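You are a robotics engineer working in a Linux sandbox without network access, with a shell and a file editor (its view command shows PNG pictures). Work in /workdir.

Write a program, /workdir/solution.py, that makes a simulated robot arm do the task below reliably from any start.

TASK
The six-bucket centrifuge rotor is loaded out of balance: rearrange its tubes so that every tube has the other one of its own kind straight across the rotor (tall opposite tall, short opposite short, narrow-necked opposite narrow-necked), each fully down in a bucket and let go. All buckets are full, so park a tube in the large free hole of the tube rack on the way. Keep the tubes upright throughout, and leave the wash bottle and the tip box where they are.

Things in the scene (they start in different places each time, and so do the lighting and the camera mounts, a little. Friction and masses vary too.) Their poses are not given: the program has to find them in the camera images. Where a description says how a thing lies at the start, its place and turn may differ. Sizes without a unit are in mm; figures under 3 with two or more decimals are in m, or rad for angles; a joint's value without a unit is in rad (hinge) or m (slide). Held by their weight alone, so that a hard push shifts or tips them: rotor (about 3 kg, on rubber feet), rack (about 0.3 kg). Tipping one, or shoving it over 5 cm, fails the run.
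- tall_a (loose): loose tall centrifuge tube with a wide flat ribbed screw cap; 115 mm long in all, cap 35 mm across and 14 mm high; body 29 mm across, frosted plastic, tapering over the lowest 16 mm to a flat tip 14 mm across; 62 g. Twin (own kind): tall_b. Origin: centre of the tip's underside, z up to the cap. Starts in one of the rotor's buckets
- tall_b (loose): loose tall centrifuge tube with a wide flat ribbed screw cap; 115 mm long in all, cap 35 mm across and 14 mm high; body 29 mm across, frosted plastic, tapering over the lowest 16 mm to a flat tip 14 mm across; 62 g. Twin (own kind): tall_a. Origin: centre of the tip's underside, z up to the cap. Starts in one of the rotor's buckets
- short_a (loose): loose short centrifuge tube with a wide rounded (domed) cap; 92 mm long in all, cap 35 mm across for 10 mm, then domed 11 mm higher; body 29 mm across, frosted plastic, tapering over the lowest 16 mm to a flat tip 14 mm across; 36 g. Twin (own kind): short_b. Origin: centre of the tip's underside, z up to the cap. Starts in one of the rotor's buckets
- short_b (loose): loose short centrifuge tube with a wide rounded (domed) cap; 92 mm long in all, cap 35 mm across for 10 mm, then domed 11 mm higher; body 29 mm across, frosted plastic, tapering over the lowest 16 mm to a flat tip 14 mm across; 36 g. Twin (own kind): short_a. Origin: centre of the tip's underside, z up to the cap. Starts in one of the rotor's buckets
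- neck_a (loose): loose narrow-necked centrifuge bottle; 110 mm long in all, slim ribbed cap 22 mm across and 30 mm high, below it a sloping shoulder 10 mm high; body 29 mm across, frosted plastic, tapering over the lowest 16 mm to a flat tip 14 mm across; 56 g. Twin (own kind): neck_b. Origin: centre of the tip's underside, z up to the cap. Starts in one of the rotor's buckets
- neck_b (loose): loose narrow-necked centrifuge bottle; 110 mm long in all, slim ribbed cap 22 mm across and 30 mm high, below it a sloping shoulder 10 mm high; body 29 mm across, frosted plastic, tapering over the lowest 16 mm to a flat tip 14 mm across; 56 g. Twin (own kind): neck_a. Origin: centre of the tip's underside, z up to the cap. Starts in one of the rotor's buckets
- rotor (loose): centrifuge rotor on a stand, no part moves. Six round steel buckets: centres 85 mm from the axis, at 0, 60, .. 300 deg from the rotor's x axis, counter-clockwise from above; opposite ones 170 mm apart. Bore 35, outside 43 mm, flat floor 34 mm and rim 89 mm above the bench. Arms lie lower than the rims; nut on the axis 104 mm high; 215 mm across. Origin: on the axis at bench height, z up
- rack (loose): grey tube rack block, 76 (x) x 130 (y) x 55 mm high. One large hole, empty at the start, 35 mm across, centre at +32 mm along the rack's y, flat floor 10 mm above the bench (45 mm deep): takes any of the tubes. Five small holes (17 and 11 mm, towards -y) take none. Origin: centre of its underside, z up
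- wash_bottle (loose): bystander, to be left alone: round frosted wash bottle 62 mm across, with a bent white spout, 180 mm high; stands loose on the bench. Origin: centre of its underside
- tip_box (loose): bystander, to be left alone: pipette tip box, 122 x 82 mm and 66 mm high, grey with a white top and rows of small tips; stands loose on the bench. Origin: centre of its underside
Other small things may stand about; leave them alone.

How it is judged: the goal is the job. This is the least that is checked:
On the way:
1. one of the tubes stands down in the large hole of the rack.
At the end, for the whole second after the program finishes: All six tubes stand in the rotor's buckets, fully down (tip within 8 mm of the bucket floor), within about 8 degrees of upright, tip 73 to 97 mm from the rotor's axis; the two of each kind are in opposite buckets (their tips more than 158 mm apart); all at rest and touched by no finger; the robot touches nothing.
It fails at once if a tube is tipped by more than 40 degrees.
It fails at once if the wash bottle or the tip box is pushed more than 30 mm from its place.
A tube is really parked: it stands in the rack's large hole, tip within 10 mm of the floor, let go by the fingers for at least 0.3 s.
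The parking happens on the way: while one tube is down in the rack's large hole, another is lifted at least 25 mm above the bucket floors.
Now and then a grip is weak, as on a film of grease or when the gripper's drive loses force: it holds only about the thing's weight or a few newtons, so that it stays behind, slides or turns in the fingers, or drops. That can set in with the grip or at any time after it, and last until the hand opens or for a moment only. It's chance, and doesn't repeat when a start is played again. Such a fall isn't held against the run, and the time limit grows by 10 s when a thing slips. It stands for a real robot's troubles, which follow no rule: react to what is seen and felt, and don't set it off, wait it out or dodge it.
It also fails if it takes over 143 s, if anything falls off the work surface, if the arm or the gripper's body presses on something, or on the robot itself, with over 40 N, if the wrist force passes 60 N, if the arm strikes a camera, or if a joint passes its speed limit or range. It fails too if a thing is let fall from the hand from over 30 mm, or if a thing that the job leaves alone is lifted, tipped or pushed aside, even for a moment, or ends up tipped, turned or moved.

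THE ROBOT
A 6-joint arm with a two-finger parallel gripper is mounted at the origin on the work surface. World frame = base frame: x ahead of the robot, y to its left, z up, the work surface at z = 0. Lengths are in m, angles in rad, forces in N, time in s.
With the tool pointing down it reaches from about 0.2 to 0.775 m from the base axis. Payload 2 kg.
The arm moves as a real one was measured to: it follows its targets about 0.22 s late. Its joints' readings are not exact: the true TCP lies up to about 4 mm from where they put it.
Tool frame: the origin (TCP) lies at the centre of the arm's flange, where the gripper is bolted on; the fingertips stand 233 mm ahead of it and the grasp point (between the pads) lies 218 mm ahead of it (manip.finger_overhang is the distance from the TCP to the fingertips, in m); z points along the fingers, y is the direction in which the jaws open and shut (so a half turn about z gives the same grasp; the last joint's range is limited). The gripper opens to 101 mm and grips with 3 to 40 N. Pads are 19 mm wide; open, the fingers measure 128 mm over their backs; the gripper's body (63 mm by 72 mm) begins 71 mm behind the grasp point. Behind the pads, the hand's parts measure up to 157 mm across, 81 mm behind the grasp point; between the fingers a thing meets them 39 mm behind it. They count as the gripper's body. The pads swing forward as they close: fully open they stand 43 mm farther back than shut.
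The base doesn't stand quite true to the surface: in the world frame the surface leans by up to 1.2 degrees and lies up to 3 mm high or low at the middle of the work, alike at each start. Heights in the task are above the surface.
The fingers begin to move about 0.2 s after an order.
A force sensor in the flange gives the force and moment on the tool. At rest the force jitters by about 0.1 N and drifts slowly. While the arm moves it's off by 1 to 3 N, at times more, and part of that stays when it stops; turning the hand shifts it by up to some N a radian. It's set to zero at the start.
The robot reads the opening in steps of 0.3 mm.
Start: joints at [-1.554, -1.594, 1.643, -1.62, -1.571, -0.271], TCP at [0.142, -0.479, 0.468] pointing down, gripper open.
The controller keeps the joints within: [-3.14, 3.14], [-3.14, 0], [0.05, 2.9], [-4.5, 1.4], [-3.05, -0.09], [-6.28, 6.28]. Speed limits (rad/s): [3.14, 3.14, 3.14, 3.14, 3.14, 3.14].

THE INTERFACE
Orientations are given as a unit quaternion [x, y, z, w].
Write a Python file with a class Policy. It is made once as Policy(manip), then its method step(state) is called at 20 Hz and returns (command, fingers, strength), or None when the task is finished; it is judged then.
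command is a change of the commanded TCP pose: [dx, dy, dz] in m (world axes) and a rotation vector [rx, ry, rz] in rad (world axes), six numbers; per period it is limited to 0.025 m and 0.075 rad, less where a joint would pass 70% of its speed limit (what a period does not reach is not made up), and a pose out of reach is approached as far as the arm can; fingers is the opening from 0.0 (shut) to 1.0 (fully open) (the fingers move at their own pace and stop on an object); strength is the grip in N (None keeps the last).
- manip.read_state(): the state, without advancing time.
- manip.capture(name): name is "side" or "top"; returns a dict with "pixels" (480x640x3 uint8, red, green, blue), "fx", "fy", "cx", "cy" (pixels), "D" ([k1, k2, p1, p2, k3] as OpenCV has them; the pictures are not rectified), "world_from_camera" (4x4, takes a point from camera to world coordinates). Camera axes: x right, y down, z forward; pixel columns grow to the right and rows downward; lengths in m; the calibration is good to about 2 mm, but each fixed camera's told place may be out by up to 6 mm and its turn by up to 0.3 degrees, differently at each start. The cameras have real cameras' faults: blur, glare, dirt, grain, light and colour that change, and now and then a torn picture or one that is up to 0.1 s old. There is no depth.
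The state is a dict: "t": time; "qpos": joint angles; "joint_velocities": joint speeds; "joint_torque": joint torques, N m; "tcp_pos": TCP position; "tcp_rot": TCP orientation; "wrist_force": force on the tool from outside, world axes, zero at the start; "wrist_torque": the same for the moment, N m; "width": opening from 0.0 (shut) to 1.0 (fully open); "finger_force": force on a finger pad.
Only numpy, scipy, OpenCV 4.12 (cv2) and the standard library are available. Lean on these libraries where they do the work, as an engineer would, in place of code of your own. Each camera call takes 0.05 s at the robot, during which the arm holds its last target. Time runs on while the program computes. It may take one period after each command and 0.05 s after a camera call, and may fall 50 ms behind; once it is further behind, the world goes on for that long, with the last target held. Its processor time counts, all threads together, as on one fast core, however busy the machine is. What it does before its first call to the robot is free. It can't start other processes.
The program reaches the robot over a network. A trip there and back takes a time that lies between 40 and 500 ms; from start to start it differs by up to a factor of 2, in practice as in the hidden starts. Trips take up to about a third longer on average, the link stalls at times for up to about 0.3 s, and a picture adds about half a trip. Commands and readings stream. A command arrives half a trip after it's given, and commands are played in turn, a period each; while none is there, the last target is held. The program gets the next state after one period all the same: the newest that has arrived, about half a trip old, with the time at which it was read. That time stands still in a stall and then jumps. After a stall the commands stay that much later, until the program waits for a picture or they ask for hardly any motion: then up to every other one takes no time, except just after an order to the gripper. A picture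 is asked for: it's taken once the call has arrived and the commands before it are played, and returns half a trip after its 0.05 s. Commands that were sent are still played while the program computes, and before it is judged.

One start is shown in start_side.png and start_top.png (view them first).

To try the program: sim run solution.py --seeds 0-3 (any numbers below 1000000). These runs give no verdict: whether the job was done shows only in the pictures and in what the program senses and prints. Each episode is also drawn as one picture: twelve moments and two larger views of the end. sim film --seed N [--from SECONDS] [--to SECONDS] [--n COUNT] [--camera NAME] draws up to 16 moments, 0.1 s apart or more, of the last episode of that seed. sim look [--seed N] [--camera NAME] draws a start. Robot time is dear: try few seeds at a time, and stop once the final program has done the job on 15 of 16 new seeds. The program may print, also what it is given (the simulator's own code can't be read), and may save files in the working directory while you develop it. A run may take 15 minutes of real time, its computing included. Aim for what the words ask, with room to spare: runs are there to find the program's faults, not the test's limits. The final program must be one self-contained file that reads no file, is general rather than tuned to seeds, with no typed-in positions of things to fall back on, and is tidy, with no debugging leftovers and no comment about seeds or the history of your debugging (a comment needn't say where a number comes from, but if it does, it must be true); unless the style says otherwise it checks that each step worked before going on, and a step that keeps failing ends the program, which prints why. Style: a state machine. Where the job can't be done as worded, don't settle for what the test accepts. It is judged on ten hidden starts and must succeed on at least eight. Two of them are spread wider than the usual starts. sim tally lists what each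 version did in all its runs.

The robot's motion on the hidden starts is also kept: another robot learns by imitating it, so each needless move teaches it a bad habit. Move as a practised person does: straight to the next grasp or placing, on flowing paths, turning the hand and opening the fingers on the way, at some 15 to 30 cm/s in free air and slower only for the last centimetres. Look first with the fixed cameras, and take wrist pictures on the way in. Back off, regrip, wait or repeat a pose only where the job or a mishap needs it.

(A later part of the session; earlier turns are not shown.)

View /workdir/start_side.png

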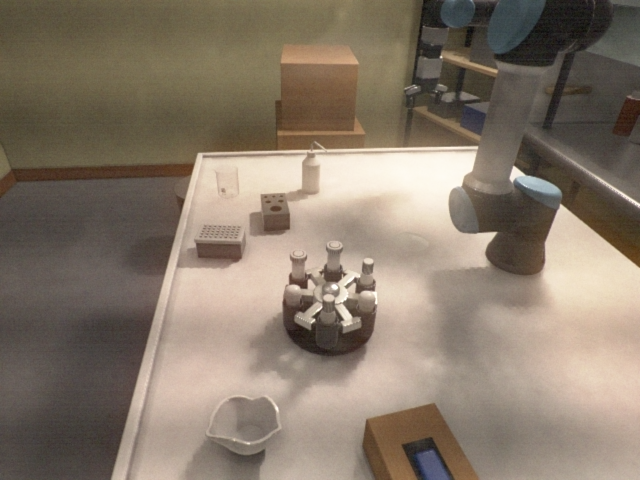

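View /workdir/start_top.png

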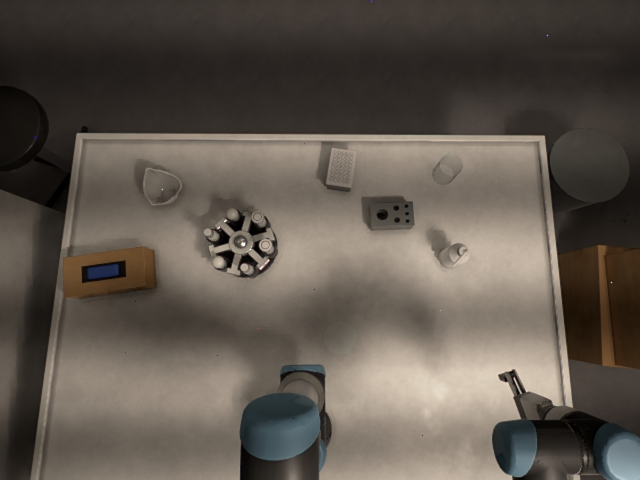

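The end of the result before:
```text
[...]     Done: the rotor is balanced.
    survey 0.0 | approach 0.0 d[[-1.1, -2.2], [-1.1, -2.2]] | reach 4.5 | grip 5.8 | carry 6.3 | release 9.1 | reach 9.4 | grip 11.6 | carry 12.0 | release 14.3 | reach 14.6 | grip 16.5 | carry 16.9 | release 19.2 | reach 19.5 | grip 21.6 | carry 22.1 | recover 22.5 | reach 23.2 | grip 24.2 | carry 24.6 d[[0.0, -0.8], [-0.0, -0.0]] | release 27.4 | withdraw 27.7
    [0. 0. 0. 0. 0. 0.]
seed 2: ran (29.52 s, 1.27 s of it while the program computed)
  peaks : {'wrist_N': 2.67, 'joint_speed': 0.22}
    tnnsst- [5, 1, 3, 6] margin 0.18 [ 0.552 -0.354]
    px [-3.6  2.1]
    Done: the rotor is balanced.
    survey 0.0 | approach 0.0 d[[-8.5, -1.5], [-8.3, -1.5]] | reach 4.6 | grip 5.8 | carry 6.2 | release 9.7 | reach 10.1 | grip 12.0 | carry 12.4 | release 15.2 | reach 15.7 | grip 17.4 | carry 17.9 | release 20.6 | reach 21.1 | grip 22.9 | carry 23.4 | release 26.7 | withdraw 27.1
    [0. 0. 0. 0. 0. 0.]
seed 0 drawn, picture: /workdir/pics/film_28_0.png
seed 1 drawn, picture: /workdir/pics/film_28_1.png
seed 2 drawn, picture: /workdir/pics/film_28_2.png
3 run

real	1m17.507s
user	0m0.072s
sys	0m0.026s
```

View /workdir/pics/film_28_1.png

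```bash
cd /workdir; cat > dev/lg.py <<'E'
import sys,pickle,numpy as np
np.set_printoptions(precision=1,suppress=True,linewidth=200)
log=pickle.load(open(f'/workdir/data/r{sys.argv[1]}.pkl','rb'))[0]
if len(sys.argv)>2: sel=[l for l in log if float(sys.argv[2])<=l[1]<=float(sys.argv[3])]
else: sel=[l for l in log if np.linalg.norm(l[8])>5]
for l in sel: print(l[0],'%.2f'%l[1],l[2]*1e3,l[3]*1e3,l[4],'w%.1f f%.1f yaw %.0f'%(l[5]*1e3,l[6],l[7]*57.3))
E
python3 dev/lg.py 0; echo; python3 dev/lg.py 1 21.3 27.8
```

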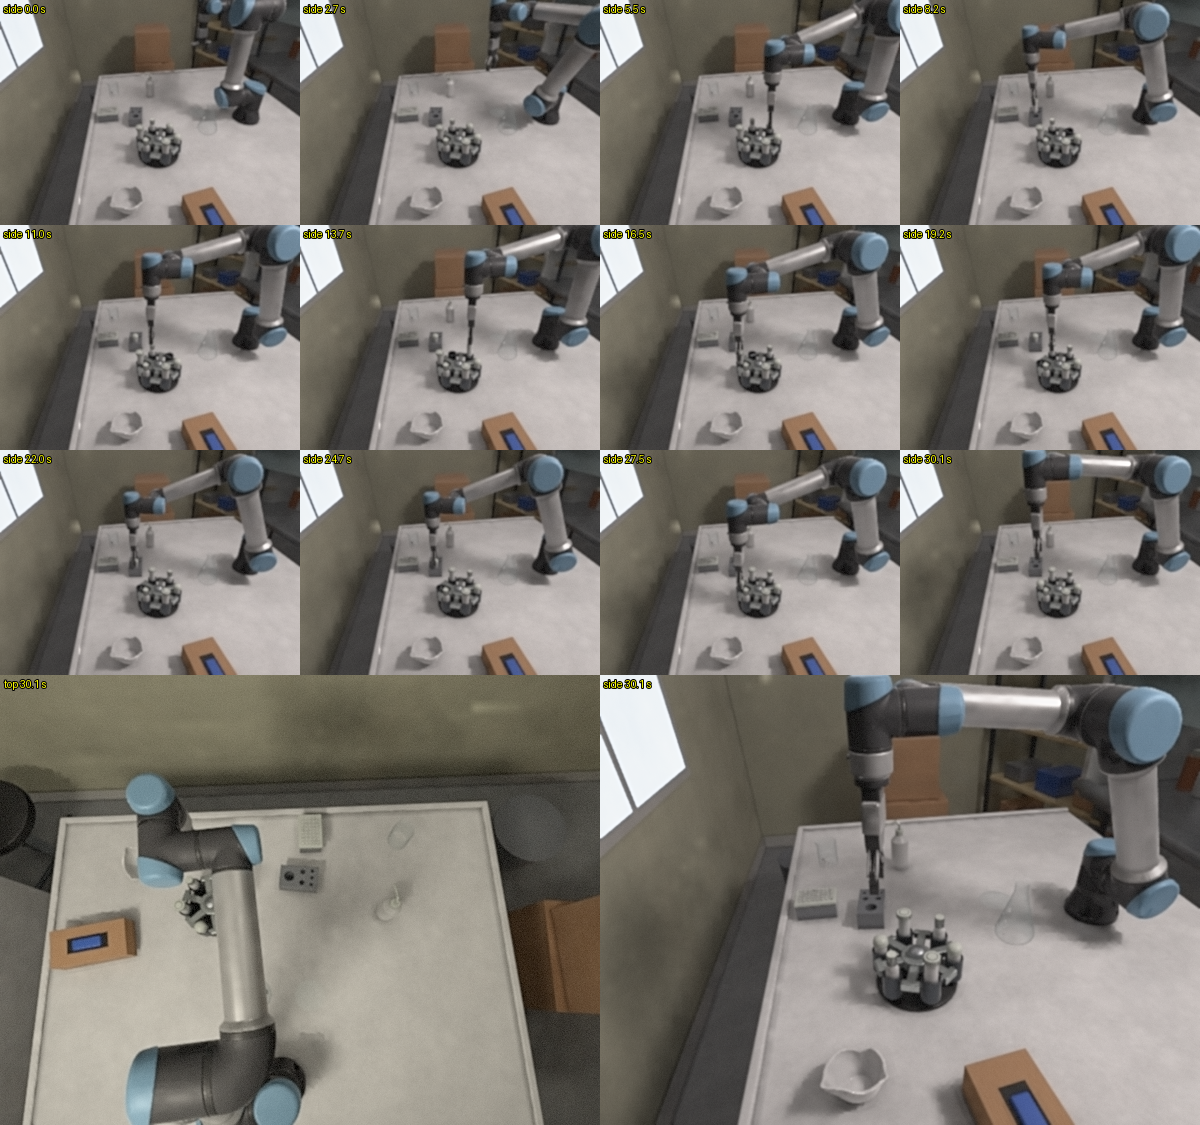

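```text
approach 4.16 [459.5 -14.7 239.7] [411.9 -87.3 243.6] [-0.4 -0.  -0.9] w54.1 f0.0 yaw -113
approach 4.41 [469.2  -0.4 208.7] [449.4 -32.1 240.4] [-0.3  0.3  0.8] w54.1 f0.0 yaw -107
reach 4.81 [467.6  -1.9 205.4] [467.9  -2.7 211.6] [-0.1 -0.2  0. ] w54.1 f0.0 yaw -104
reach 4.97 [466.9  -1.9 199.9] [468.1  -2.1 210.3] [-0.1 -0.1 -0.1] w54.1 f0.0 yaw -104
reach 5.03 [466.   -1.8 191.6] [468.1  -2.1 210.2] [-0.1 -0.   0. ] w54.1 f0.0 yaw -104
reach 5.12 [463.6  -1.5 170.9] [468.   -2.  208.6] [-0.  -0.   0.3] w54.1 f0.0 yaw -104
reach 5.17 [462.6  -1.4 162.5] [467.7  -2.  206.1] [ 0.1 -0.   0.6] w54.1 f0.0 yaw -104
reach 5.28 [462.4  -1.4 155.8] [466.7  -1.9 196.3] [ 0.  -0.   0.2] w54.1 f0.0 yaw -104
reach 5.33 [462.9  -1.4 154.4] [466.   -1.8 189.2] [-0.   0.  -1.2] w54.1 f0.0 yaw -104
reach 5.42 [462.9  -1.4 149.5] [464.5  -1.7 174.6] [-0.1 -0.  -1.1] w54.1 f0.0 yaw -104
reach 5.47 [462.9  -1.4 146.6] [463.9  -1.6 168.7] [-0.1  0.  -0.1] w54.1 f0.0 yaw -104
reach 5.53 [462.9  -1.4 143.7] [463.5  -1.6 164.1] [-0.  -0.   0.7] w54.1 f0.0 yaw -104
reach 5.58 [462.9  -1.4 140.8] [463.3  -1.5 160.3] [ 0.  -0.   0.5] w54.1 f0.0 yaw -104
reach 5.62 [462.9  -1.4 137.9] [463.2  -1.5 156.9] [ 0.  -0.   0.1] w54.1 f0.0 yaw -104
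reach 5.78 [462.9  -1.4 132.3] [463.   -1.5 147.7] [0.  0.  0.5] w54.1 f0.0 yaw -104
carry 6.42 [462.9  -1.5 137.9] [462.9  -1.5 133.2] [-0.  -0.5  1.5] w34.5 f11.4 yaw -104
carry 6.47 [462.9  -1.5 143.6] [462.9  -1.5 133.2] [-0.1 -0.5  2.2] w34.5 f11.5 yaw -104
carry 6.53 [462.9  -1.5 151.5] [462.9  -1.5 133.2] [-0.1 -0.5  1.9] w34.5 f11.5 yaw -104
carry 6.58 [462.9  -1.5 158.3] [462.9  -1.4 133.4] [ 0.   0.1 -1.4] w34.5 f11.3 yaw -104
carry 6.62 [462.9  -1.5 164.3] [462.9  -1.4 134.5] [-0.1  0.  -1.3] w34.5 f11.3 yaw -104
carry 6.78 [462.9  -1.5 182.8] [463.   -1.5 145.8] [-0.   0.  -1.5] w34.5 f11.3 yaw -104
carry 6.92 [462.9  -1.5 218.3] [463.1  -1.6 162.5] [-0.   0.  -0.3] w34.5 f11.3 yaw -104
carry 7.03 [463.   -1.4 247.2] [463.2  -1.6 175.6] [-0.  -0.1 -1.7] w34.5 f11.3 yaw -104
carry 7.12 [468.3   2.8 263. ] [463.5  -1.7 193.9] [-0.1  0.  -0.3] w34.5 f11.3 yaw -104
carry 7.17 [474.3   7.5 268.1] [463.8  -1.7 205.3] [-0.   0.  -0.8] w34.5 f11.3 yaw -104
carry 7.28 [492.1  21.6 274.9] [464.6  -1.3 228.9] [-0.2 -0.2 -1.4] w34.5 f11.3 yaw -104
carry 7.38 [516.7  41.  274.8] [468.5   2.  248.2] [-0.4 -0.3 -0.4] w34.5 f11.3 yaw -104
carry 7.42 [527.9  49.9 273.4] [472.5   5.2 255.8] [-0.5 -0.4 -0.1] w34.5 f11.3 yaw -104
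carry 7.47 [538.8  58.4 273. ] [478.3   9.7 262. ] [-0.5 -0.4 -0.1] w34.5 f11.3 yaw -104
carry 7.53 [549.6  67.  273. ] [485.8  15.5 266.6] [-0.4 -0.4 -0.3] w34.5 f11.3 yaw -104
carry 7.62 [571.3  84.2 273. ] [504.5  29.9 271.6] [ 0.3  0.2 -1.5] w34.5 f11.3 yaw -104
carry 7.67 [582.2  92.7 273. ] [514.8  37.9 272.6] [ 0.2  0.2 -0.4] w34.5 f11.3 yaw -104
carry 7.72 [593.1 101.3 273. ] [525.3  46.1 273.2] [ 0.1  0.1 -0.4] w34.5 f11.3 yaw -104
carry 7.78 [603.9 109.9 273. ] [536.   54.4 273.5] [0.1 0.1 0.6] w34.5 f11.3 yaw -104
carry 7.92 [635.4 134.7 268.4] [568.4  79.9 274. ] [ 0.  -0.   1.7] w34.5 f11.3 yaw -104
carry 7.97 [642.3 140.2 262.5] [579.3  88.5 274.1] [ 0.  -0.  -0.2] w34.5 f11.3 yaw -104
carry 8.03 [646.4 143.4 255.2] [590.2  97.1 274.1] [ 0.   0.  -1.3] w34.5 f11.3 yaw -104
carry 8.12 [649.6 146.  236.7] [611.4 113.9 272.5] [0.2 0.2 1. ] w34.5 f11.3 yaw -104
carry 8.18 [649.1 145.5 224.3] [620.8 121.5 269.9] [0.3 0.2 0.5] w34.5 f11.3 yaw -104
carry 8.32 [647.  143.9 180.8] [639.9 137.3 253.4] [0.  0.  0.6] w34.5 f11.3 yaw -104
carry 8.38 [647.  143.9 171.4] [643.1 140.1 244.8] [-0.1  0.  -0.2] w34.5 f11.3 yaw -104
carry 8.47 [647.  143.9 159.4] [646.4 142.6 222.9] [-0.2 -0.2 -0.3] w34.5 f11.3 yaw -104
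carry 8.53 [647.  143.9 156.4] [647.1 143.1 210.7] [-0.2 -0.2 -2.1] w34.5 f11.3 yaw -104
carry 8.57 [647.  143.9 154.9] [647.5 143.4 198.9] [-0.1 -0.1 -3.1] w34.5 f11.3 yaw -104
carry 8.62 [647.  143.9 153.2] [647.6 143.6 188.3] [-0.1 -0.1 -1.6] w34.5 f11.3 yaw -104
carry 8.68 [647.  143.9 150.4] [647.6 143.7 179.3] [-0.  -0.  -1.5] w34.5 f11.3 yaw -104
carry 8.82 [647.  143.9 141.5] [647.3 143.8 162.1] [-0.1 -0.1 -1.5] w34.5 f11.3 yaw -104
carry 8.88 [647.  143.9 138.6] [647.3 143.8 158.4] [-0.1 -0.  -1. ] w34.5 f11.3 yaw -104
carry 8.93 [647.  143.9 135.6] [647.2 143.9 155. ] [-0.1 -0.1  0.7] w34.5 f11.3 yaw -104
carry 8.97 [647.  143.9 132.1] [647.2 143.9 151.7] [-0.1 -0.1  0.9] w34.5 f11.3 yaw -104
carry 9.03 [647.  143.9 126.4] [647.1 143.9 148.6] [-0.1 -0.1  0.7] w34.5 f11.3 yaw -104
carry 9.07 [647.  143.9 119. ] [647.1 143.9 145.5] [-0.1 -0.1  0.5] w34.5 f11.3 yaw -104
carry 9.22 [647.  143.9 108.6] [647.1 143.9 135.4] [-0.1 -0.1 -0.1] w34.5 f11.3 yaw -104
release 9.68 [647.  143.9 110. ] [647.  143.9 110.6] [-0.1 -0.1  0.4] w34.5 f11.3 yaw -104
release 9.72 [647.  143.9 110. ] [647.  143.9 110.3] [-0.1 -0.1 -0.1] w34.5 f11.3 yaw -104
release 9.78 [647.  143.9 110. ] [647.  143.9 110.2] [-0.1 -0.1  0.3] w34.5 f11.3 yaw -104
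reach 9.88 [647.  143.9 114.9] [647.  143.9 110.1] [-0.1 -0.1  1. ] w45.8 f0.0 yaw -104
reach 9.97 [647.  143.9 129.2] [647.  143.9 110.1] [-0.1 -0.1  1. ] w54.1 f0.0 yaw -104
reach 10.03 [647.  143.9 139.2] [647.  143.9 110.3] [-0.1 -0.1 -0.3] w54.1 f0.0 yaw -104
reach 10.18 [646.9 143.7 179.1] [647.1 143.9 118.2] [-0.1 -0.1 -0.5] w54.1 f0.0 yaw -104
reach 10.22 [645.5 141.9 188.6] [647.2 143.9 124.1] [-0.1 -0.1 -0.2] w54.1 f0.0 yaw -104
reach 10.28 [642.1 137.2 194.8] [647.3 143.9 131.9] [-0.1 -0.1 -0.4] w54.1 f0.0 yaw -104
reach 10.78 [563.9  29.9 202.8] [615.3  98.7 202.3] [-0.2 -0.2 -0. ] w41.1 f0.0 yaw -104
reach 10.82 [556.5  19.7 199.4] [607.5  87.9 203.2] [-0.1 -0.2 -1.4] w41.1 f0.0 yaw -104
reach 10.88 [551.1  12.3 193.5] [599.7  76.9 203.7] [-0.1 -0.1 -1. ] w41.1 f0.0 yaw -104
reach 11.03 [545.5   4.7 168.4] [575.9  44.  202.7] [-0.1 -0.2  1.3] w41.1 f0.0 yaw -104
reach 11.07 [546.    5.3 160.3] [568.7  34.3 200.3] [-0.2 -0.3 -0.5] w41.1 f0.0 yaw -104
reach 11.12 [546.9   6.6 156.1] [562.6  26.1 196.5] [-0.2 -0.3  0.8] w41.1 f0.0 yaw -104
reach 11.18 [547.4   7.2 154.3] [557.7  19.6 191.3] [-0.1 -0.1 -0.2] w41.1 f0.0 yaw -104
reach 11.22 [547.4   7.3 152.9] [554.   14.7 184.8] [ 0.  -0.  -0.1] w41.1 f0.0 yaw -104
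reach 11.28 [547.4   7.3 150.3] [551.5  11.5 177.9] [ 0.  0. -0.] w41.1 f0.0 yaw -104
reach 11.32 [547.4   7.3 147.3] [549.9   9.6 171.4] [ 0.1  0.1 -0.9] w41.1 f0.0 yaw -104
reach 11.38 [547.4   7.3 144.3] [549.    8.6 166. ] [ 0.2  0.3 -0.7] w41.1 f0.0 yaw -104
reach 11.43 [547.4   7.3 141.4] [548.4   8.1 161.8] [ 0.2  0.2 -1.8] w41.1 f0.0 yaw -104
reach 11.47 [547.4   7.3 138.4] [548.1   7.7 158.1] [ 0.2  0.3 -1.7] w41.1 f0.0 yaw -104
reach 11.53 [547.4   7.3 135.4] [547.9   7.5 154.8] [ 0.2  0.3 -0.5] w41.1 f0.0 yaw -104
reach 11.62 [547.4   7.3 130.4] [547.7   7.4 148.5] [0.2 0.3 0.8] w41.1 f0.0 yaw -104
reach 11.68 [547.4   7.3 130.5] [547.6   7.4 145.5] [0.2 0.3 0.6] w41.1 f0.0 yaw -104
reach 11.82 [547.4   7.3 131. ] [547.5   7.3 136.8] [0.2 0.3 0.1] w41.1 f0.0 yaw -104
grip 11.88 [547.4   7.3 131. ] [547.5   7.3 134.8] [ 0.2  0.3 -0.5] w41.1 f0.0 yaw -104
carry 12.32 [547.4   7.3 135.9] [547.5   7.3 131.2] [-0.2 -0.5  1.7] w21.6 f11.1 yaw -104
carry 12.38 [547.4   7.2 141.6] [547.5   7.3 131.2] [-0.3 -0.6  1.9] w21.6 f11.1 yaw -104
carry 12.43 [547.4   7.2 149.4] [547.5   7.3 131.2] [-0.3 -0.6  1.9] w21.6 f11.1 yaw -104
carry 12.62 [547.4   7.2 174.1] [547.5   7.3 138.9] [-0.1 -0.  -1. ] w21.6 f10.7 yaw -104
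carry 12.68 [547.4   7.2 180.9] [547.5   7.3 143.7] [-0.  -0.  -1.1] w21.6 f10.7 yaw -104
carry 12.82 [546.4   7.1 216.2] [547.6   7.2 160.5] [ 0.  -0.  -0.8] w21.6 f10.7 yaw -104
carry 12.88 [542.6   6.7 226.6] [547.7   7.2 166.7] [-0.  -0.  -0.9] w21.6 f10.7 yaw -104
carry 12.93 [536.1   6.  232.2] [547.7   7.1 173.8] [ 0.  -0.  -1.7] w21.6 f10.7 yaw -104
carry 13.47 [462.   -1.7 189.7] [484.8   0.2 229.8] [-0.5 -0.1  1.1] w21.6 f10.7 yaw -104
carry 13.53 [462.7  -1.6 187.7] [477.6  -0.4 225.1] [-0.2  0.  -0.2] w21.6 f10.7 yaw -104
carry 13.57 [462.8  -1.6 186.3] [472.2  -0.9 218.9] [-0.  -0.  -0.6] w21.6 f10.7 yaw -104
carry 13.62 [462.8  -1.6 183.9] [468.5  -1.3 211.9] [ 0.  -0.1 -1.7] w21.6 f10.7 yaw -104
carry 13.72 [462.8  -1.6 178. ] [464.9  -1.6 199.9] [ 0.3  0.  -1.2] w21.6 f10.7 yaw -104
carry 13.78 [462.8  -1.6 175. ] [464.1  -1.6 195.5] [0.3 0.  0.2] w21.6 f10.7 yaw -104
carry 13.82 [462.8  -1.6 172. ] [463.7  -1.6 191.8] [ 0.3  0.  -0.8] w21.6 f10.7 yaw -104
carry 13.88 [462.8  -1.6 169.1] [463.4  -1.6 188.4] [ 0.4  0.1 -0.5] w21.6 f10.7 yaw -104
carry 13.93 [462.8  -1.6 165.9] [463.2  -1.6 185.2] [ 0.3  0.  -0.3] w21.6 f10.7 yaw -104
carry 13.97 [462.8  -1.6 160.8] [463.1  -1.6 182.1] [0.4 0.  1.4] w21.6 f10.7 yaw -104
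carry 14.03 [462.8  -1.6 153.4] [463.1  -1.6 179. ] [ 0.3 -0.4 -0.7] w21.6 f9.3 yaw -104
carry 14.18 [462.8  -1.6 135.1] [463.   -1.6 169.1] [0.4 0.1 0.5] w21.2 f12.1 yaw -104
carry 14.28 [462.8  -1.6 130.5] [463.1  -1.6 159.4] [ 0.4  0.  -0.4] w21.2 f12.1 yaw -104
carry 14.38 [462.8  -1.6 132.1] [463.1  -1.7 148.4] [ 0.4  0.  -0. ] w21.2 f12.1 yaw -104
carry 14.43 [462.8  -1.6 131.5] [463.1  -1.7 143.3] [ 0.4  0.  -1.4] w21.2 f12.1 yaw -104
release 14.57 [462.9  -1.6 135.6] [463.1  -1.7 135.6] [-0.2  0.4 22.1] w21.2 f13.4 yaw -104
release 14.62 [462.9  -1.6 135.6] [463.2  -1.7 135.3] [-0.2  0.1 24.3] w21.2 f13.0 yaw -104
release 14.68 [462.9  -1.6 135.6] [463.2  -1.7 134.9] [ 0.  -0.  25.8] w21.6 f12.7 yaw -104
release 14.72 [462.9  -1.6 135.6] [463.2  -1.7 134.9] [ 0.2 -0.1 24. ] w21.6 f12.5 yaw -104
release 14.78 [462.9  -1.6 135.6] [463.1  -1.7 135.1] [ 0.3 -0.1 16.7] w21.6 f11.8 yaw -104
release 14.82 [462.9  -1.6 135.6] [463.   -1.7 135.2] [ 0.5 -0.3 10.9] w21.6 f11.2 yaw -104
release 14.88 [462.9  -1.6 135.6] [462.9  -1.6 135. ] [ 0.3  0.1 -0.5] w26.5 f0.0 yaw -104
reach 15.12 [466.8  -3.4 175.2] [462.8  -1.6 136.9] [ 0.4  0.  -0.5] w41.1 f0.0 yaw -104
reach 15.28 [491.1 -14.2 190.9] [463.4  -1.8 149.6] [ 0.2  0.1 -1.4] w41.1 f0.0 yaw -104
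reach 15.32 [504.1 -20.  192.7] [464.7  -2.4 156.7] [ 0.1  0.2 -1.3] w46.1 f0.0 yaw -104
reach 15.38 [518.6 -26.5 192.5] [467.2  -3.5 164.2] [0.  0.1 0.7] w52.4 f0.0 yaw -104
reach 15.47 [544.8 -38.2 190.1] [477.1  -7.8 177.4] [-0.2  0.   0.8] w54.1 f0.0 yaw -104
reach 15.53 [557.3 -43.8 190.1] [484.9 -11.2 182.4] [-0.1  0.  -0.3] w54.1 f0.0 yaw -104
reach 15.57 [569.8 -49.3 189.4] [494.5 -15.5 186.1] [ 0.1 -0.1  0.5] w54.1 f0.0 yaw -104
reach 16.38 [597.3 -61.6 113.9] [597.2 -61.6 133.1] [-0.2  0.1  0.3] w54.1 f0.0 yaw -104
reach 16.43 [597.3 -61.6 110.4] [597.2 -61.6 129.9] [-0.2  0.1  0.5] w54.1 f0.0 yaw -104
reach 16.57 [597.3 -61.6 109.1] [597.3 -61.6 120.8] [-0.2  0.1  0.5] w54.1 f0.0 yaw -104
grip 16.77 [597.3 -61.6 109. ] [597.3 -61.6 111.5] [-0.2  0.1  0.4] w54.1 f0.0 yaw -104
carry 17.23 [597.3 -61.6 119.6] [597.3 -61.6 109.2] [0.  0.2 2. ] w34.2 f10.4 yaw -104
carry 17.27 [597.3 -61.6 127.4] [597.3 -61.6 109.2] [0.1 0.2 1.9] w34.2 f10.4 yaw -104
carry 17.32 [597.3 -61.6 134.3] [597.3 -61.6 109.4] [-0. -0. -1.] w34.2 f10.3 yaw -104
carry 17.38 [597.3 -61.6 140.2] [597.3 -61.6 110.5] [-0.  -0.  -1.7] w34.2 f9.8 yaw -104
carry 17.43 [597.3 -61.6 146.1] [597.3 -61.6 113. ] [-0.   0.  -2.1] w34.2 f9.8 yaw -104
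carry 17.52 [597.3 -61.6 158.9] [597.4 -61.7 121.7] [-0.   0.  -2.4] w34.2 f9.8 yaw -104
carry 17.57 [597.3 -61.6 168.6] [597.4 -61.7 127.1] [-0.  0. -2.] w34.2 f9.8 yaw -104
carry 17.68 [596.7 -60.8 194.2] [597.5 -61.7 138.5] [-0.  0. -1.] w34.2 f9.8 yaw -104
carry 17.73 [594.5 -57.7 204.6] [597.5 -61.7 144.7] [-0.   0.  -1.4] w34.2 f9.8 yaw -104
carry 17.77 [590.6 -52.4 210.2] [597.6 -61.7 151.8] [-0.   0.  -1.9] w34.2 f9.8 yaw -104
carry 17.98 [563.1 -14.4 215.5] [595.3 -58.2 188.9] [ 0.2 -0.4  0.8] w34.2 f9.8 yaw -104
carry 18.02 [555.5  -4.  211.8] [592.7 -54.7 196.7] [ 0.2 -0.1  0.2] w34.2 f9.8 yaw -104
carry 18.12 [548.3   5.9 199.2] [584.2 -42.9 207.4] [ 0.  -0.1 -0.3] w34.2 f9.8 yaw -104
carry 18.18 [546.5   8.4 190.5] [578.4 -34.7 210.2] [-0.1  0.2 -0.8] w34.2 f9.8 yaw -104
carry 18.23 [545.7   9.5 180.4] [572.1 -25.8 211.2] [-0.3  0.5  0.3] w34.2 f9.8 yaw -104
carry 18.43 [547.4   7.2 164.3] [553.3   0.  196.6] [-0.1  0.1  0.2] w34.2 f9.8 yaw -104
carry 18.52 [547.4   7.2 158.9] [549.6   4.8 183.2] [ 0.  -0.1 -1.5] w34.2 f9.8 yaw -104
carry 18.57 [547.4   7.2 156. ] [548.8   5.8 177.8] [ 0.1 -0.2 -1.1] w34.2 f9.8 yaw -104
carry 18.62 [547.4   7.2 153. ] [548.3   6.4 173.4] [ 0.1 -0.2 -2.4] w34.2 f9.8 yaw -104
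carry 18.73 [547.4   7.2 147.1] [547.8   6.9 166.3] [ 0.1 -0.3 -1.3] w34.2 f9.8 yaw -104
carry 18.98 [547.4   7.2 118.7] [547.5   7.2 150.8] [ 0.1 -0.3 -1.4] w34.2 f9.8 yaw -104
carry 19.02 [547.4   7.2 113.1] [547.5   7.1 147.2] [ 0.2 -0.3 -0.8] w34.2 f9.8 yaw -104
carry 19.07 [547.4   7.2 109.2] [547.6   7.1 142.7] [ 0.2 -0.3 -1.6] w34.2 f9.8 yaw -104
carry 19.12 [547.4   7.2 108.5] [547.6   7.1 137.5] [ 0.2 -0.3 -0.4] w34.2 f9.8 yaw -104
carry 19.18 [547.4   7.2 109.5] [547.6   7.1 131.9] [ 0.2 -0.3 -0.5] w34.2 f9.8 yaw -104
carry 19.23 [547.4   7.2 110.1] [547.6   7.2 126.4] [ 0.2 -0.3 -0.3] w34.2 f9.8 yaw -104
carry 19.27 [547.4   7.2 109.5] [547.6   7.2 121.4] [ 0.2 -0.3 -1.9] w34.2 f9.8 yaw -104
carry 19.32 [547.4   7.2 110. ] [547.5   7.1 117.3] [ 0.2 -0.3 -2.2] w34.2 f9.8 yaw -104
carry 19.38 [547.4   7.2 110. ] [547.5   7.2 114.6] [ 0.2 -0.3 -2.6] w34.2 f9.8 yaw -104
reach 20.18 [562.4  27.9 180.6] [547.8   7.3 132.2] [ 0.1 -0.4 -0.9] w54.1 f0.0 yaw -104
reach 20.23 [570.2  38.6 183.2] [548.4   7.8 141.1] [ 0.  -0.5 -1.4] w54.1 f0.0 yaw -104
reach 20.27 [579.5  51.2 183.9] [549.7   9.3 150. ] [-0.  -0.6 -0.9] w54.1 f0.0 yaw -104
reach 20.32 [588.8  64.  182.8] [551.8  12.2 158.1] [-0.1 -0.7 -1.2] w54.1 f0.0 yaw -104
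reach 20.43 [605.3  86.7 181.1] [559.7  22.7 170.7] [-0.1 -0.1  0.6] w54.1 f0.0 yaw -104
reach 20.48 [613.5  97.9 181.1] [565.5  30.6 175.1] [ 0.  -0.   0.8] w54.1 f0.0 yaw -104
reach 20.52 [621.6 109.1 181.1] [572.4  39.8 178. ] [0.1 0.1 0.3] w54.1 f0.0 yaw -104
reach 20.57 [629.8 120.3 180.3] [579.9  49.8 179.6] [ 0.1  0.3 -0.1] w54.1 f0.0 yaw -104
reach 20.62 [637.3 130.6 177.2] [587.7  60.3 180.5] [ 0.1  0.2 -1.7] w54.1 f0.0 yaw -104
reach 20.73 [646.2 142.8 164.4] [603.7  82.1 181.3] [ 0.   0.1 -1.8] w54.1 f0.0 yaw -104
reach 20.77 [648.1 145.4 156.1] [611.8  93.1 181.2] [0.1 0.1 0.9] w54.1 f0.0 yaw -104
reach 20.82 [648.9 146.5 146.7] [619.6 103.9 180.3] [0.2 0.2 0.8] w54.1 f0.0 yaw -104
reach 20.93 [647.6 144.7 134.2] [632.8 122.6 174.3] [ 0.1  0.3 -0.6] w54.1 f0.0 yaw -104
reach 21.38 [647.  143.9 110.5] [647.  143.6 129.6] [-0.2 -0.3  0.4] w54.1 f0.0 yaw -104
reach 21.48 [647.  143.9 108.5] [647.  143.8 123.5] [-0.2 -0.3  0.3] w54.1 f0.0 yaw -104
reach 21.52 [647.  143.9 109.1] [647.  143.8 120.5] [-0.2 -0.3 -0. ] w54.1 f0.0 yaw -104
carry 22.12 [647.  143.9 113.9] [647.  143.9 109.2] [-0.1 -0.4  1.4] w34.5 f11.2 yaw -104
carry 22.18 [647.  143.9 119.6] [647.  143.8 109.2] [-0.2 -0.5  1.9] w34.5 f11.2 yaw -104
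carry 22.23 [647.  143.9 127.5] [647.  143.9 109.2] [-0.1 -0.5  1.7] w34.5 f11.2 yaw -104
< truncated lines 170-173 >
...9 139.4] [-0.  -0.  -1.5] w34.5 f11.1 yaw -104
carry 22.68 [646.7 142.8 219.4] [647.3 143.9 147.2] [-0.1 -0.  -1.7] w34.5 f11.1 yaw -104
carry 22.73 [645.7 138.6 226.6] [647.5 143.9 156.6] [-0.1 -0.  -0.3] w34.5 f11.1 yaw -104
carry 22.77 [644.  131.7 232. ] [647.7 143.9 167.5] [ 0.  -0.  -1.7] w34.5 f11.1 yaw -104
carry 22.93 [635.5  96.4 240.8] [647.4 141.9 201.9] [0.1 0.3 1. ] w34.5 f11.1 yaw -104
carry 22.98 [631.7  80.9 240.2] [646.6 139.1 211.2] [ 0.1  0.4 -1.1] w34.5 f11.1 yaw -104
carry 23.02 [628.3  66.6 238.7] [645.4 134.4 219. ] [ 0.1  0.5 -0.8] w34.5 f11.1 yaw -104
carry 23.07 [625.   53.1 238. ] [643.7 127.6 225.4] [0.1 0.5 1.2] w34.5 f11.1 yaw -104
carry 23.18 [618.5  26.2 238. ] [639.  107.7 233.6] [-0.1 -0.1 -0.9] w34.5 f11.1 yaw -104
carry 23.23 [615.3  12.7 238. ] [636.1  95.6 235.6] [-0.  -0.3  0.4] w34.5 f11.1 yaw -104
carry 23.27 [612.   -0.7 238. ] [633.1  82.9 236.7] [-0.1 -0.3 -0.2] w34.5 f11.1 yaw -104
carry 23.48 [599.7 -51.6 231. ] [620.6  29.9 237.9] [-0.  -0.  -0.6] w34.5 f11.1 yaw -104
carry 23.68 [596.6 -64.6 198.4] [607.9 -22.4 235.5] [-0.1 -0.3  0.2] w34.5 f11.1 yaw -104
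carry 23.73 [596.9 -63.2 192.3] [605.1 -33.4 232.4] [-0.1 -0.4  1.4] w34.5 f11.1 yaw -104
carry 23.88 [597.3 -61.6 186.1] [599.8 -54.4 215.5] [ 0.   0.  -0.5] w34.5 f11.1 yaw -104
carry 23.98 [597.3 -61.6 180.3] [598.4 -59.4 202.8] [ 0.   0.3 -1.7] w34.5 f11.1 yaw -104
carry 24.02 [597.3 -61.6 177.3] [598.  -60.3 198. ] [ 0.1  0.4 -2. ] w34.5 f11.1 yaw -104
carry 24.07 [597.3 -61.6 174.3] [597.8 -60.9 194.2] [ 0.1  0.4 -2.7] w34.5 f11.1 yaw -104
carry 24.32 [597.3 -61.6 148.4] [597.4 -61.6 178.3] [0.1 0.5 0.5] w34.5 f11.1 yaw -104
carry 24.43 [597.3 -61.5 136.9] [597.4 -61.6 171.3] [0.1 0.5 0.3] w34.5 f11.1 yaw -104
carry 24.48 [597.3 -61.5 133.1] [597.4 -61.6 166.6] [ 0.1  0.5 -0.4] w34.5 f11.1 yaw -104
carry 24.52 [597.3 -61.5 132.6] [597.5 -61.6 161.4] [0.1 0.5 0.1] w34.5 f11.1 yaw -104
carry 24.68 [597.3 -61.4 133.5] [597.5 -61.6 145.1] [ 0.1  0.5 -1.1] w34.5 f11.1 yaw -104
carry 24.73 [597.3 -61.4 134. ] [597.5 -61.6 141.2] [ 0.1  0.5 -1.4] w34.5 f11.1 yaw -104
carry 24.77 [597.3 -61.4 134. ] [597.4 -61.6 138.5] [ 0.1  0.5 -1.4] w34.5 f11.1 yaw -104
release 24.88 [597.3 -61.4 134. ] [597.4 -61.5 135.7] [ 0.1  0.5 -1.1] w34.5 f11.1 yaw -104
release 24.93 [597.3 -61.4 134. ] [597.4 -61.5 135. ] [ 0.1  0.5 -1.2] w34.5 f11.1 yaw -104
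withdraw 25.32 [597.3 -61.4 163.5] [597.3 -61.4 134.3] [ 0.1  0.5 -0.8] w54.1 f0.0 yaw -104
withdraw 25.43 [597.3 -61.4 189.8] [597.4 -61.4 138.1] [ 0.1  0.5 -2.1] w54.1 f0.0 yaw -104
withdraw 25.62 [597.3 -61.4 246.4] [597.8 -61.6 165.7] [ 0.1  0.5 -1.5] w54.1 f0.0 yaw -104
withdraw 25.68 [597.3 -61.4 256.2] [598.1 -61.6 177. ] [ 0.1  0.4 -1. ] w54.1 f0.0 yaw -104
withdraw 25.73 [597.3 -61.4 263.3] [598.3 -61.7 189.5] [ 0.1  0.5 -1. ] w54.1 f0.0 yaw -104
withdraw 25.77 [597.3 -61.4 268.5] [598.4 -61.8 202.5] [ 0.1  0.5 -0.1] w54.1 f0.0 yaw -104
withdraw 25.82 [597.3 -61.4 271.8] [598.5 -61.8 215.4] [ 0.1  0.5 -0.4] w54.1 f0.0 yaw -104
withdraw 25.88 [597.3 -61.4 272.9] [598.5 -61.8 227.6] [ 0.1  0.5 -0.3] w54.1 f0.0 yaw -104
withdraw 25.93 [597.3 -61.4 272.3] [598.4 -61.8 238.5] [ 0.1  0.4 -0.2] w54.1 f0.0 yaw -104
withdraw 25.98 [597.3 -61.4 270.1] [598.2 -61.7 247.8] [0.1 0.5 0.5] w54.1 f0.0 yaw -104
withdraw 26.02 [597.3 -61.4 270.1] [598.1 -61.6 255.3] [0.1 0.5 0.1] w54.1 f0.0 yaw -104

reach 21.32 [648.1 -43.   86.3] [648.2 -43.  105.9] [0.  0.  0.6] w54.1 f0.0 yaw -104
reach 21.37 [648.1 -43.   84. ] [648.2 -43.  102.8] [-0.   0.   0.8] w54.1 f0.0 yaw -104
reach 21.42 [648.1 -43.   84.6] [648.1 -43.   99.8] [-0.   0.1  1.2] w54.1 f0.0 yaw -104
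reach 21.47 [648.1 -43.   85.1] [648.1 -43.   96.7] [-0.  0.  1.] w54.1 f0.0 yaw -104
reach 21.52 [648.1 -43.   84.5] [648.1 -43.   93.7] [0.  0.  0.2] w54.1 f0.0 yaw -104
reach 21.57 [648.1 -43.   85. ] [648.1 -43.   90.9] [-0.   0.   0.6] w54.1 f0.0 yaw -104
grip 21.62 [648.1 -43.   85. ] [648.1 -43.   88.9] [0.  0.  0.4] w54.1 f0.0 yaw -104
grip 21.67 [648.1 -43.   85. ] [648.1 -43.   87.5] [-0.   0.   0.9] w54.1 f0.0 yaw -104
grip 21.72 [648.1 -43.   85. ] [648.1 -43.   86.5] [-0.   0.1  1. ] w54.1 f0.0 yaw -104
grip 21.77 [648.1 -43.   85. ] [648.1 -43.   85.9] [0.  0.1 0.8] w54.1 f0.0 yaw -104
grip 21.82 [648.1 -43.   85. ] [648.1 -43.   85.6] [ 0.  -0.   0.2] w54.1 f0.0 yaw -104
grip 21.87 [648.1 -43.   85. ] [648.1 -43.   85.4] [-0.  -0.   0.2] w54.1 f0.0 yaw -104
grip 21.92 [648.1 -43.   85. ] [648.  -43.   85.2] [ 0.  -0.  -0.1] w49.1 f0.0 yaw -104
grip 21.97 [648.1 -43.   85. ] [648.1 -43.   85.2] [ 0.   0.  -0.4] w42.8 f0.0 yaw -104
grip 22.02 [648.1 -43.   85. ] [648.1 -43.   85.1] [ 0.   0.  -0.4] w36.2 f0.0 yaw -104
carry 22.07 [648.1 -43.   89.9] [648.1 -43.   85.2] [0.1 0.2 1.7] w34.5 f10.3 yaw -104
carry 22.12 [648.1 -43.   95.6] [648.1 -43.   85.2] [0.  0.2 1.8] w34.5 f10.3 yaw -104
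carry 22.17 [648.1 -43.  103.5] [648.1 -43.   85.2] [0.  0.2 2. ] w34.5 f10.3 yaw -104
carry 22.22 [648.1 -43.  110.4] [648.  -43.   85.4] [-0.  -0.  -0.3] w34.5 f9.8 yaw -104
carry 22.27 [648.1 -43.  116.3] [648.  -43.   86.5] [-0.  -0.5 -1.2] w34.5 f3.4 yaw -104
carry 22.32 [648.1 -43.  122.5] [648. -43.  89.] [-0.1 -0.3 -1.2] w34.5 f1.9 yaw -104
carry 22.37 [648.1 -43.  130.7] [648.1 -43.   92.9] [-0.1 -0.3 -1.1] w34.5 f1.7 yaw -104
carry 22.42 [648.1 -43.  142.1] [648.1 -43.   97.7] [-0.1 -0.1 -1.3] w34.5 f1.5 yaw -104
carry 22.47 [648.1 -43.  155.6] [648.2 -43.  103.1] [-0.  -0.   0.3] w33.8 f0.1 yaw -104
recover 22.52 [648.1 -43.  155.6] [648.2 -43.  109. ] [ 0.  -0.1  0.1] w29.2 f0.1 yaw -104
recover 22.57 [648.1 -43.  155.6] [648.3 -43.1 115.5] [-0.   0.  -1.1] w19.2 f0.0 yaw -104
recover 22.62 [648.1 -43.  155.6] [648.4 -43.1 123.2] [-0.1  0.  -0.6] w9.0 f0.0 yaw -104
recover 22.67 [648.1 -43.  155.6] [648.5 -43.1 131.8] [-0.   0.   0.8] w0.7 f0.0 yaw -104
recover 22.72 [648.1 -43.  155.6] [648.5 -43.1 139.2] [0.  0.  0.8] w0.0 f0.0 yaw -104
recover 22.77 [648.1 -43.  155.6] [648.4 -43.1 144.6] [-0.   0.   1.2] w-0.0 f0.0 yaw -104
recover 22.82 [648.1 -43.  155.6] [648.3 -43.1 148.3] [-0.   0.   0.4] w5.0 f0.0 yaw -104
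recover 22.87 [648.1 -43.  155.6] [648.2 -43.  150.9] [-0.   0.   0.1] w11.3 f0.0 yaw -104
recover 22.92 [648.1 -43.  155.6] [648.2 -43.  152.5] [-0.  0. -0.] w17.6 f0.0 yaw -104
recover 22.97 [648.1 -43.  155.6] [648.1 -43.  153.6] [-0.   0.   0.1] w24.2 f0.0 yaw -104
recover 23.02 [648.1 -43.  155.6] [648.1 -43.  154.3] [-0.   0.  -0.1] w30.5 f0.0 yaw -104
recover 23.07 [648.1 -43.  155.6] [648.1 -43.  154.8] [-0.1  0.  -0.1] w36.8 f0.0 yaw -104
recover 23.12 [648.1 -43.  155.6] [648.1 -43.  155. ] [-0.   0.  -0.3] w43.1 f0.0 yaw -104
reach 23.17 [648.1 -43.  150.8] [648.1 -43.  155.2] [-0. -0.  0.] w49.4 f0.0 yaw -104
reach 23.22 [648.1 -43.  145. ] [648.1 -43.  155.3] [ 0.  -0.  -0.2] w53.7 f0.0 yaw -104
reach 23.27 [648.1 -43.  136.4] [648.1 -43.  155.5] [ 0.   0.  -0.1] w54.1 f0.0 yaw -104
reach 23.32 [648.1 -43.  126.2] [648.1 -43.  155.2] [ 0.  -0.   0.4] w54.1 f0.0 yaw -104
reach 23.37 [648.1 -43.  116.7] [648.1 -43.  154.1] [0.  0.  0.6] w54.1 f0.0 yaw -104
reach 23.42 [648.1 -43.  111.2] [648.1 -43.  151.5] [ 0.  -0.   0.6] w54.1 f0.0 yaw -104
reach 23.47 [648.1 -43.  108.8] [648.1 -43.1 147.3] [ 0.  -0.   0.5] w54.1 f0.0 yaw -104
reach 23.52 [648.1 -43.  107.4] [648.2 -43.1 141.5] [ 0.  -0.  -0.6] w54.1 f0.0 yaw -104
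reach 23.57 [648.1 -43.  105.4] [648.3 -43.1 134.6] [ 0.   0.  -0.5] w54.1 f0.0 yaw -104
reach 23.62 [648.1 -43.  102.5] [648.3 -43.1 127.8] [-0.   0.  -0.3] w54.1 f0.0 yaw -104
reach 23.67 [648.1 -43.   99.5] [648.3 -43.1 121.9] [-0.   0.   0.1] w54.1 f0.0 yaw -104
reach 23.72 [648.1 -43.   96.6] [648.2 -43.1 117.2] [-0.   0.  -0.6] w54.1 f0.0 yaw -104
reach 23.77 [648.1 -43.   93.6] [648.2 -43.  113.4] [-0. -0.  0.] w54.1 f0.0 yaw -104
reach 23.82 [648.1 -43.   90.7] [648.2 -43.  110. ] [0.  0.  0.2] w54.1 f0.0 yaw -104
reach 23.87 [648.1 -43.   87.5] [648.2 -43.  106.8] [-0.   0.  -0.2] w54.1 f0.0 yaw -104
reach 23.92 [648.1 -43.   84.6] [648.1 -43.  103.7] [-0.  -0.   0.1] w54.1 f0.0 yaw -104
reach 23.97 [648.1 -43.   84. ] [648.1 -43.  100.6] [0.  0.  0.7] w54.1 f0.0 yaw -104
reach 24.02 [648.1 -43.   84.8] [648.1 -43.   97.6] [-0.  -0.  -0.3] w54.1 f0.0 yaw -104
reach 24.07 [648.1 -43.   84.5] [648.1 -43.   94.6] [-0.  -0.  -0.2] w54.1 f0.0 yaw -104
reach 24.12 [648.1 -43.   85. ] [648.1 -43.   91.7] [ 0. -0. -0.] w54.1 f0.0 yaw -104
grip 24.17 [648.1 -43.   85. ] [648.1 -43.   89.4] [ 0.  -0.   0.5] w54.1 f0.0 yaw -104
grip 24.22 [648.1 -43.   85. ] [648.1 -43.   87.7] [ 0.  -0.   0.2] w54.1 f0.0 yaw -104
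grip 24.27 [648.1 -43.   85. ] [648.1 -43.   86.7] [ 0.  -0.   0.4] w54.1 f0.0 yaw -104
grip 24.32 [648.1 -43.   85. ] [648.1 -43.   86. ] [-0.  -0.   0.1] w54.1 f0.0 yaw -104
grip 24.37 [648.1 -43.   85. ] [648.1 -43.   85.6] [-0.   0.  -0.2] w54.1 f0.0 yaw -104
grip 24.42 [648.1 -43.   85. ] [648.1 -43.   85.4] [-0.   0.  -0.1] w54.1 f0.0 yaw -104
grip 24.47 [648.1 -43.   85. ] [648.1 -43.   85.3] [-0.  -0.  -0.2] w49.1 f0.0 yaw -104
grip 24.52 [648.1 -43.   85. ] [648.1 -43.   85.2] [ 0.  -0.  -0.5] w42.8 f0.0 yaw -104
grip 24.57 [648.1 -43.   85. ] [648.  -43.   85.1] [-0.1 -0.2  0.1] w36.2 f0.3 yaw -104
carry 24.62 [648.1 -43.   89.9] [648.1 -43.1  85.2] [-0.1 -0.4  0.8] w34.2 f10.7 yaw -104
carry 24.67 [648.  -43.   95.6] [648.1 -43.   85.2] [-0.2 -0.4  1.5] w34.2 f10.7 yaw -104
carry 24.72 [648.  -43.  103.5] [648.1 -43.   85.2] [-0.1 -0.4  1.5] w34.2 f10.7 yaw -104
carry 24.77 [648.  -43.  110.4] [648.  -43.   85.4] [-0.  -0.3 -1.2] w34.2 f10.6 yaw -104
carry 24.82 [648.  -43.  116.3] [648.  -43.   86.4] [-0.1 -0.3 -1.6] w34.2 f10.6 yaw -104
carry 24.87 [648.  -43.  122.5] [648.  -43.   88.9] [-0.  -0.2 -1.3] w34.2 f10.6 yaw -104
carry 24.92 [648.  -43.  130.7] [648.1 -43.   92.8] [-0.1 -0.  -1.8] w34.2 f10.6 yaw -104
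carry 24.97 [648.  -43.  142.1] [648.1 -43.   97.7] [-0.   0.  -2.2] w34.2 f10.6 yaw -104
carry 25.02 [648.  -43.  155.6] [648.2 -43.  103.1] [-0.  -0.  -0.8] w34.2 f10.6 yaw -104
carry 25.07 [648.  -43.  170.8] [648.2 -43.  108.9] [-0.   0.  -0.6] w34.2 f10.6 yaw -104
carry 25.12 [648.  -43.  185.2] [648.3 -43.1 115.5] [-0.   0.  -0.4] w34.2 f10.6 yaw -104
carry 25.17 [648.  -41.9 195.4] [648.4 -43.1 123.2] [ 0.   0.  -0.7] w34.2 f10.6 yaw -104
carry 25.22 [647.8 -37.7 202.5] [648.5 -43.1 132.5] [-0.   0.  -1.3] w34.2 f10.6 yaw -104
carry 25.27 [647.6 -30.6 208. ] [648.7 -43.1 143.4] [-0.   0.  -0.7] w34.2 f10.6 yaw -104
carry 25.32 [647.2 -21.3 212.2] [648.9 -43.1 155.3] [-0.  -0.   0.1] w34.2 f10.6 yaw -104
carry 25.37 [646.7  -9.3 215.3] [648.9 -42.7 167.1] [-0.  -0.2  0.3] w34.2 f10.6 yaw -104
carry 25.42 [646.1   5.7 216.8] [648.9 -41.3 177.8] [ 0.  -0.4  1. ] w34.2 f10.6 yaw -104
carry 25.47 [645.5  21.7 216.2] [648.7 -38.3 187.1] [-0.  -0.4  0.3] w34.2 f10.6 yaw -104
carry 25.52 [644.9  36.4 214.7] [648.4 -33.5 194.9] [-0.  -0.5 -1.8] w34.2 f10.6 yaw -104
carry 25.57 [644.3  50.3 214. ] [648.1 -26.5 201.3] [-0.  -0.6  0.3] w34.2 f10.6 yaw -104
carry 25.62 [643.8  64.1 214. ] [647.7 -17.3 206.2] [-0.  -0.5 -0.4] w34.2 f10.6 yaw -104
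carry 25.67 [643.2  77.9 214. ] [647.3  -6.2 209.5] [ 0.   0.1 -0.4] w34.2 f10.6 yaw -104
carry 25.72 [642.7  91.8 214. ] [646.9   6.2 211.5] [ 0.   0.3 -0.9] w34.2 f10.6 yaw -104
carry 25.77 [642.1 105.6 214. ] [646.4  19.2 212.5] [ 0.   0.3 -0.8] w34.2 f10.6 yaw -104
carry 25.82 [641.6 119.4 214. ] [645.9  32.5 213.1] [-0.   0.2 -0.1] w34.2 f10.6 yaw -104
carry 25.87 [641.  133.3 214. ] [645.4  46.1 213.5] [-0.   0.1  0.1] w34.2 f10.6 yaw -104
carry 25.92 [640.5 147.1 213.7] [644.9  59.8 213.7] [0.  0.  0.4] w34.2 f10.6 yaw -104
carry 25.97 [639.9 160.6 211.8] [644.4  73.5 213.8] [0.  0.  0.6] w34.2 f10.6 yaw -104
carry 26.02 [639.5 171.7 206.9] [643.8  87.2 213.9] [0.  0.  0.9] w34.2 f10.6 yaw -104
carry 26.07 [639.2 178.6 200.4] [643.3 101.  213.9] [-0.   0.   0.6] w34.2 f10.6 yaw -104
carry 26.12 [639.1 182.6 192.6] [642.8 114.8 213.8] [-0.   0.  -1.3] w34.2 f10.6 yaw -104
carry 26.17 [639.  184.8 183.5] [642.2 128.3 213.2] [-0.   0.1 -0.8] w34.2 f10.6 yaw -104
carry 26.22 [639.  185.  174.3] [641.6 141.1 211.5] [-0.   0.3 -0.1] w34.2 f10.6 yaw -104
carry 26.27 [639.  183.5 168.2] [641.1 152.5 208.4] [ 0.   0.4 -0.1] w34.2 f10.6 yaw -104
carry 26.32 [639.1 182.3 165.5] [640.6 161.8 203.9] [-0.   0.3 -0. ] w34.2 f10.6 yaw -104
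carry 26.37 [639.1 181.9 164.1] [640.2 169.1 198.1] [ 0.   0.2 -0.1] w34.2 f10.6 yaw -104
carry 26.42 [639.1 181.9 162.1] [639.9 174.3 191.5] [ 0.   0.  -0.3] w34.2 f10.6 yaw -104
carry 26.47 [639.1 181.9 159.2] [639.7 177.6 184.7] [-0.  -0.1 -1.8] w34.2 f10.6 yaw -104
carry 26.52 [639.1 181.9 156.2] [639.6 179.5 178.8] [ 0.  -0.3 -0.7] w34.2 f10.6 yaw -104
carry 26.57 [639.1 181.9 153.3] [639.4 180.5 174.1] [-0.  -0.4 -1.1] w34.2 f10.6 yaw -104
carry 26.62 [639.1 181.9 150.3] [639.4 181.1 170.1] [ 0.  -0.4 -0.9] w34.2 f10.6 yaw -104
carry 26.67 [639.1 181.9 147.3] [639.3 181.4 166.7] [ 0.  -0.5 -0.1] w34.2 f10.6 yaw -104
carry 26.72 [639.1 181.9 143.9] [639.2 181.6 163.5] [ 0.  -0.5  0.1] w34.2 f10.6 yaw -104
carry 26.77 [639.1 181.9 138.4] [639.2 181.7 160.4] [ 0.  -0.5  1.2] w34.2 f10.6 yaw -104
carry 26.82 [639.1 181.9 131. ] [639.2 181.8 157.4] [ 0.  -0.5  0.3] w34.2 f10.6 yaw -104
carry 26.87 [639.1 181.9 124.4] [639.2 181.9 154.3] [ 0.  -0.5  0.3] w34.2 f10.6 yaw -104
carry 26.92 [639.1 181.9 118.5] [639.2 181.9 151.1] [-0.  -0.5  0.9] w34.2 f10.6 yaw -104
carry 26.97 [639.1 181.8 112.9] [639.2 181.9 147.3] [-0.  -0.5  0.8] w34.2 f10.6 yaw -104
carry 27.02 [639.1 181.8 109.1] [639.2 181.9 142.6] [ 0.  -0.6  1.4] w34.2 f10.6 yaw -104
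carry 27.07 [639.1 181.7 108.6] [639.3 181.8 137.4] [ 0.  -0.8  0.9] w34.2 f10.6 yaw -104
carry 27.12 [639.1 181.6 109.6] [639.3 181.8 131.8] [ 0.  -1.1  1.1] w34.2 f10.6 yaw -104
carry 27.17 [639.1 181.5 110.1] [639.3 181.8 126.3] [ 0.  -1.3  0.3] w34.2 f10.6 yaw -104
carry 27.22 [639.1 181.4 109.5] [639.3 181.8 121.2] [ 0.  -1.3  0.4] w34.2 f10.6 yaw -104
carry 27.27 [639.1 181.2 110. ] [639.2 181.7 117.2] [ 0.  -1.3 -0.2] w34.2 f10.6 yaw -104
carry 27.32 [639.1 181.1 110. ] [639.2 181.7 114.5] [ 0.  -1.2  0.4] w34.2 f10.6 yaw -104
release 27.37 [639.1 181.1 110. ] [639.2 181.7 112.9] [ 0.  -1.   0.3] w34.2 f10.6 yaw -104
release 27.42 [639.1 181.1 110. ] [639.2 181.6 111.7] [ 0.  -0.7  0.1] w34.2 f10.6 yaw -104
release 27.47 [639.1 181.1 110. ] [639.1 181.5 111.1] [-0.  -0.5 -0.4] w34.2 f10.6 yaw -104
release 27.52 [639.1 181.1 110. ] [639.1 181.4 110.6] [ 0.  -0.5  0.2] w34.2 f10.6 yaw -104
release 27.57 [639.1 181.1 110. ] [639.1 181.3 110.4] [ 0.  -0.5 -0. ] w34.2 f10.6 yaw -104
release 27.62 [639.1 181.1 110. ] [639.1 181.3 110.2] [ 0.  -0.5  0.3] w34.2 f10.6 yaw -104
release 27.67 [639.1 181.1 110. ] [639.1 181.2 110.2] [-0.  -0.5  0.8] w39.1 f0.0 yaw -104
withdraw 27.72 [639.1 181.1 114.8] [639.1 181.2 110.1] [ 0.  -0.5  0.6] w45.8 f0.0 yaw -104
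withdraw 27.77 [639.1 181.1 120.3] [639.1 181.2 110.1] [-0.  -0.5  0.8] w52.1 f0.0 yaw -104
```

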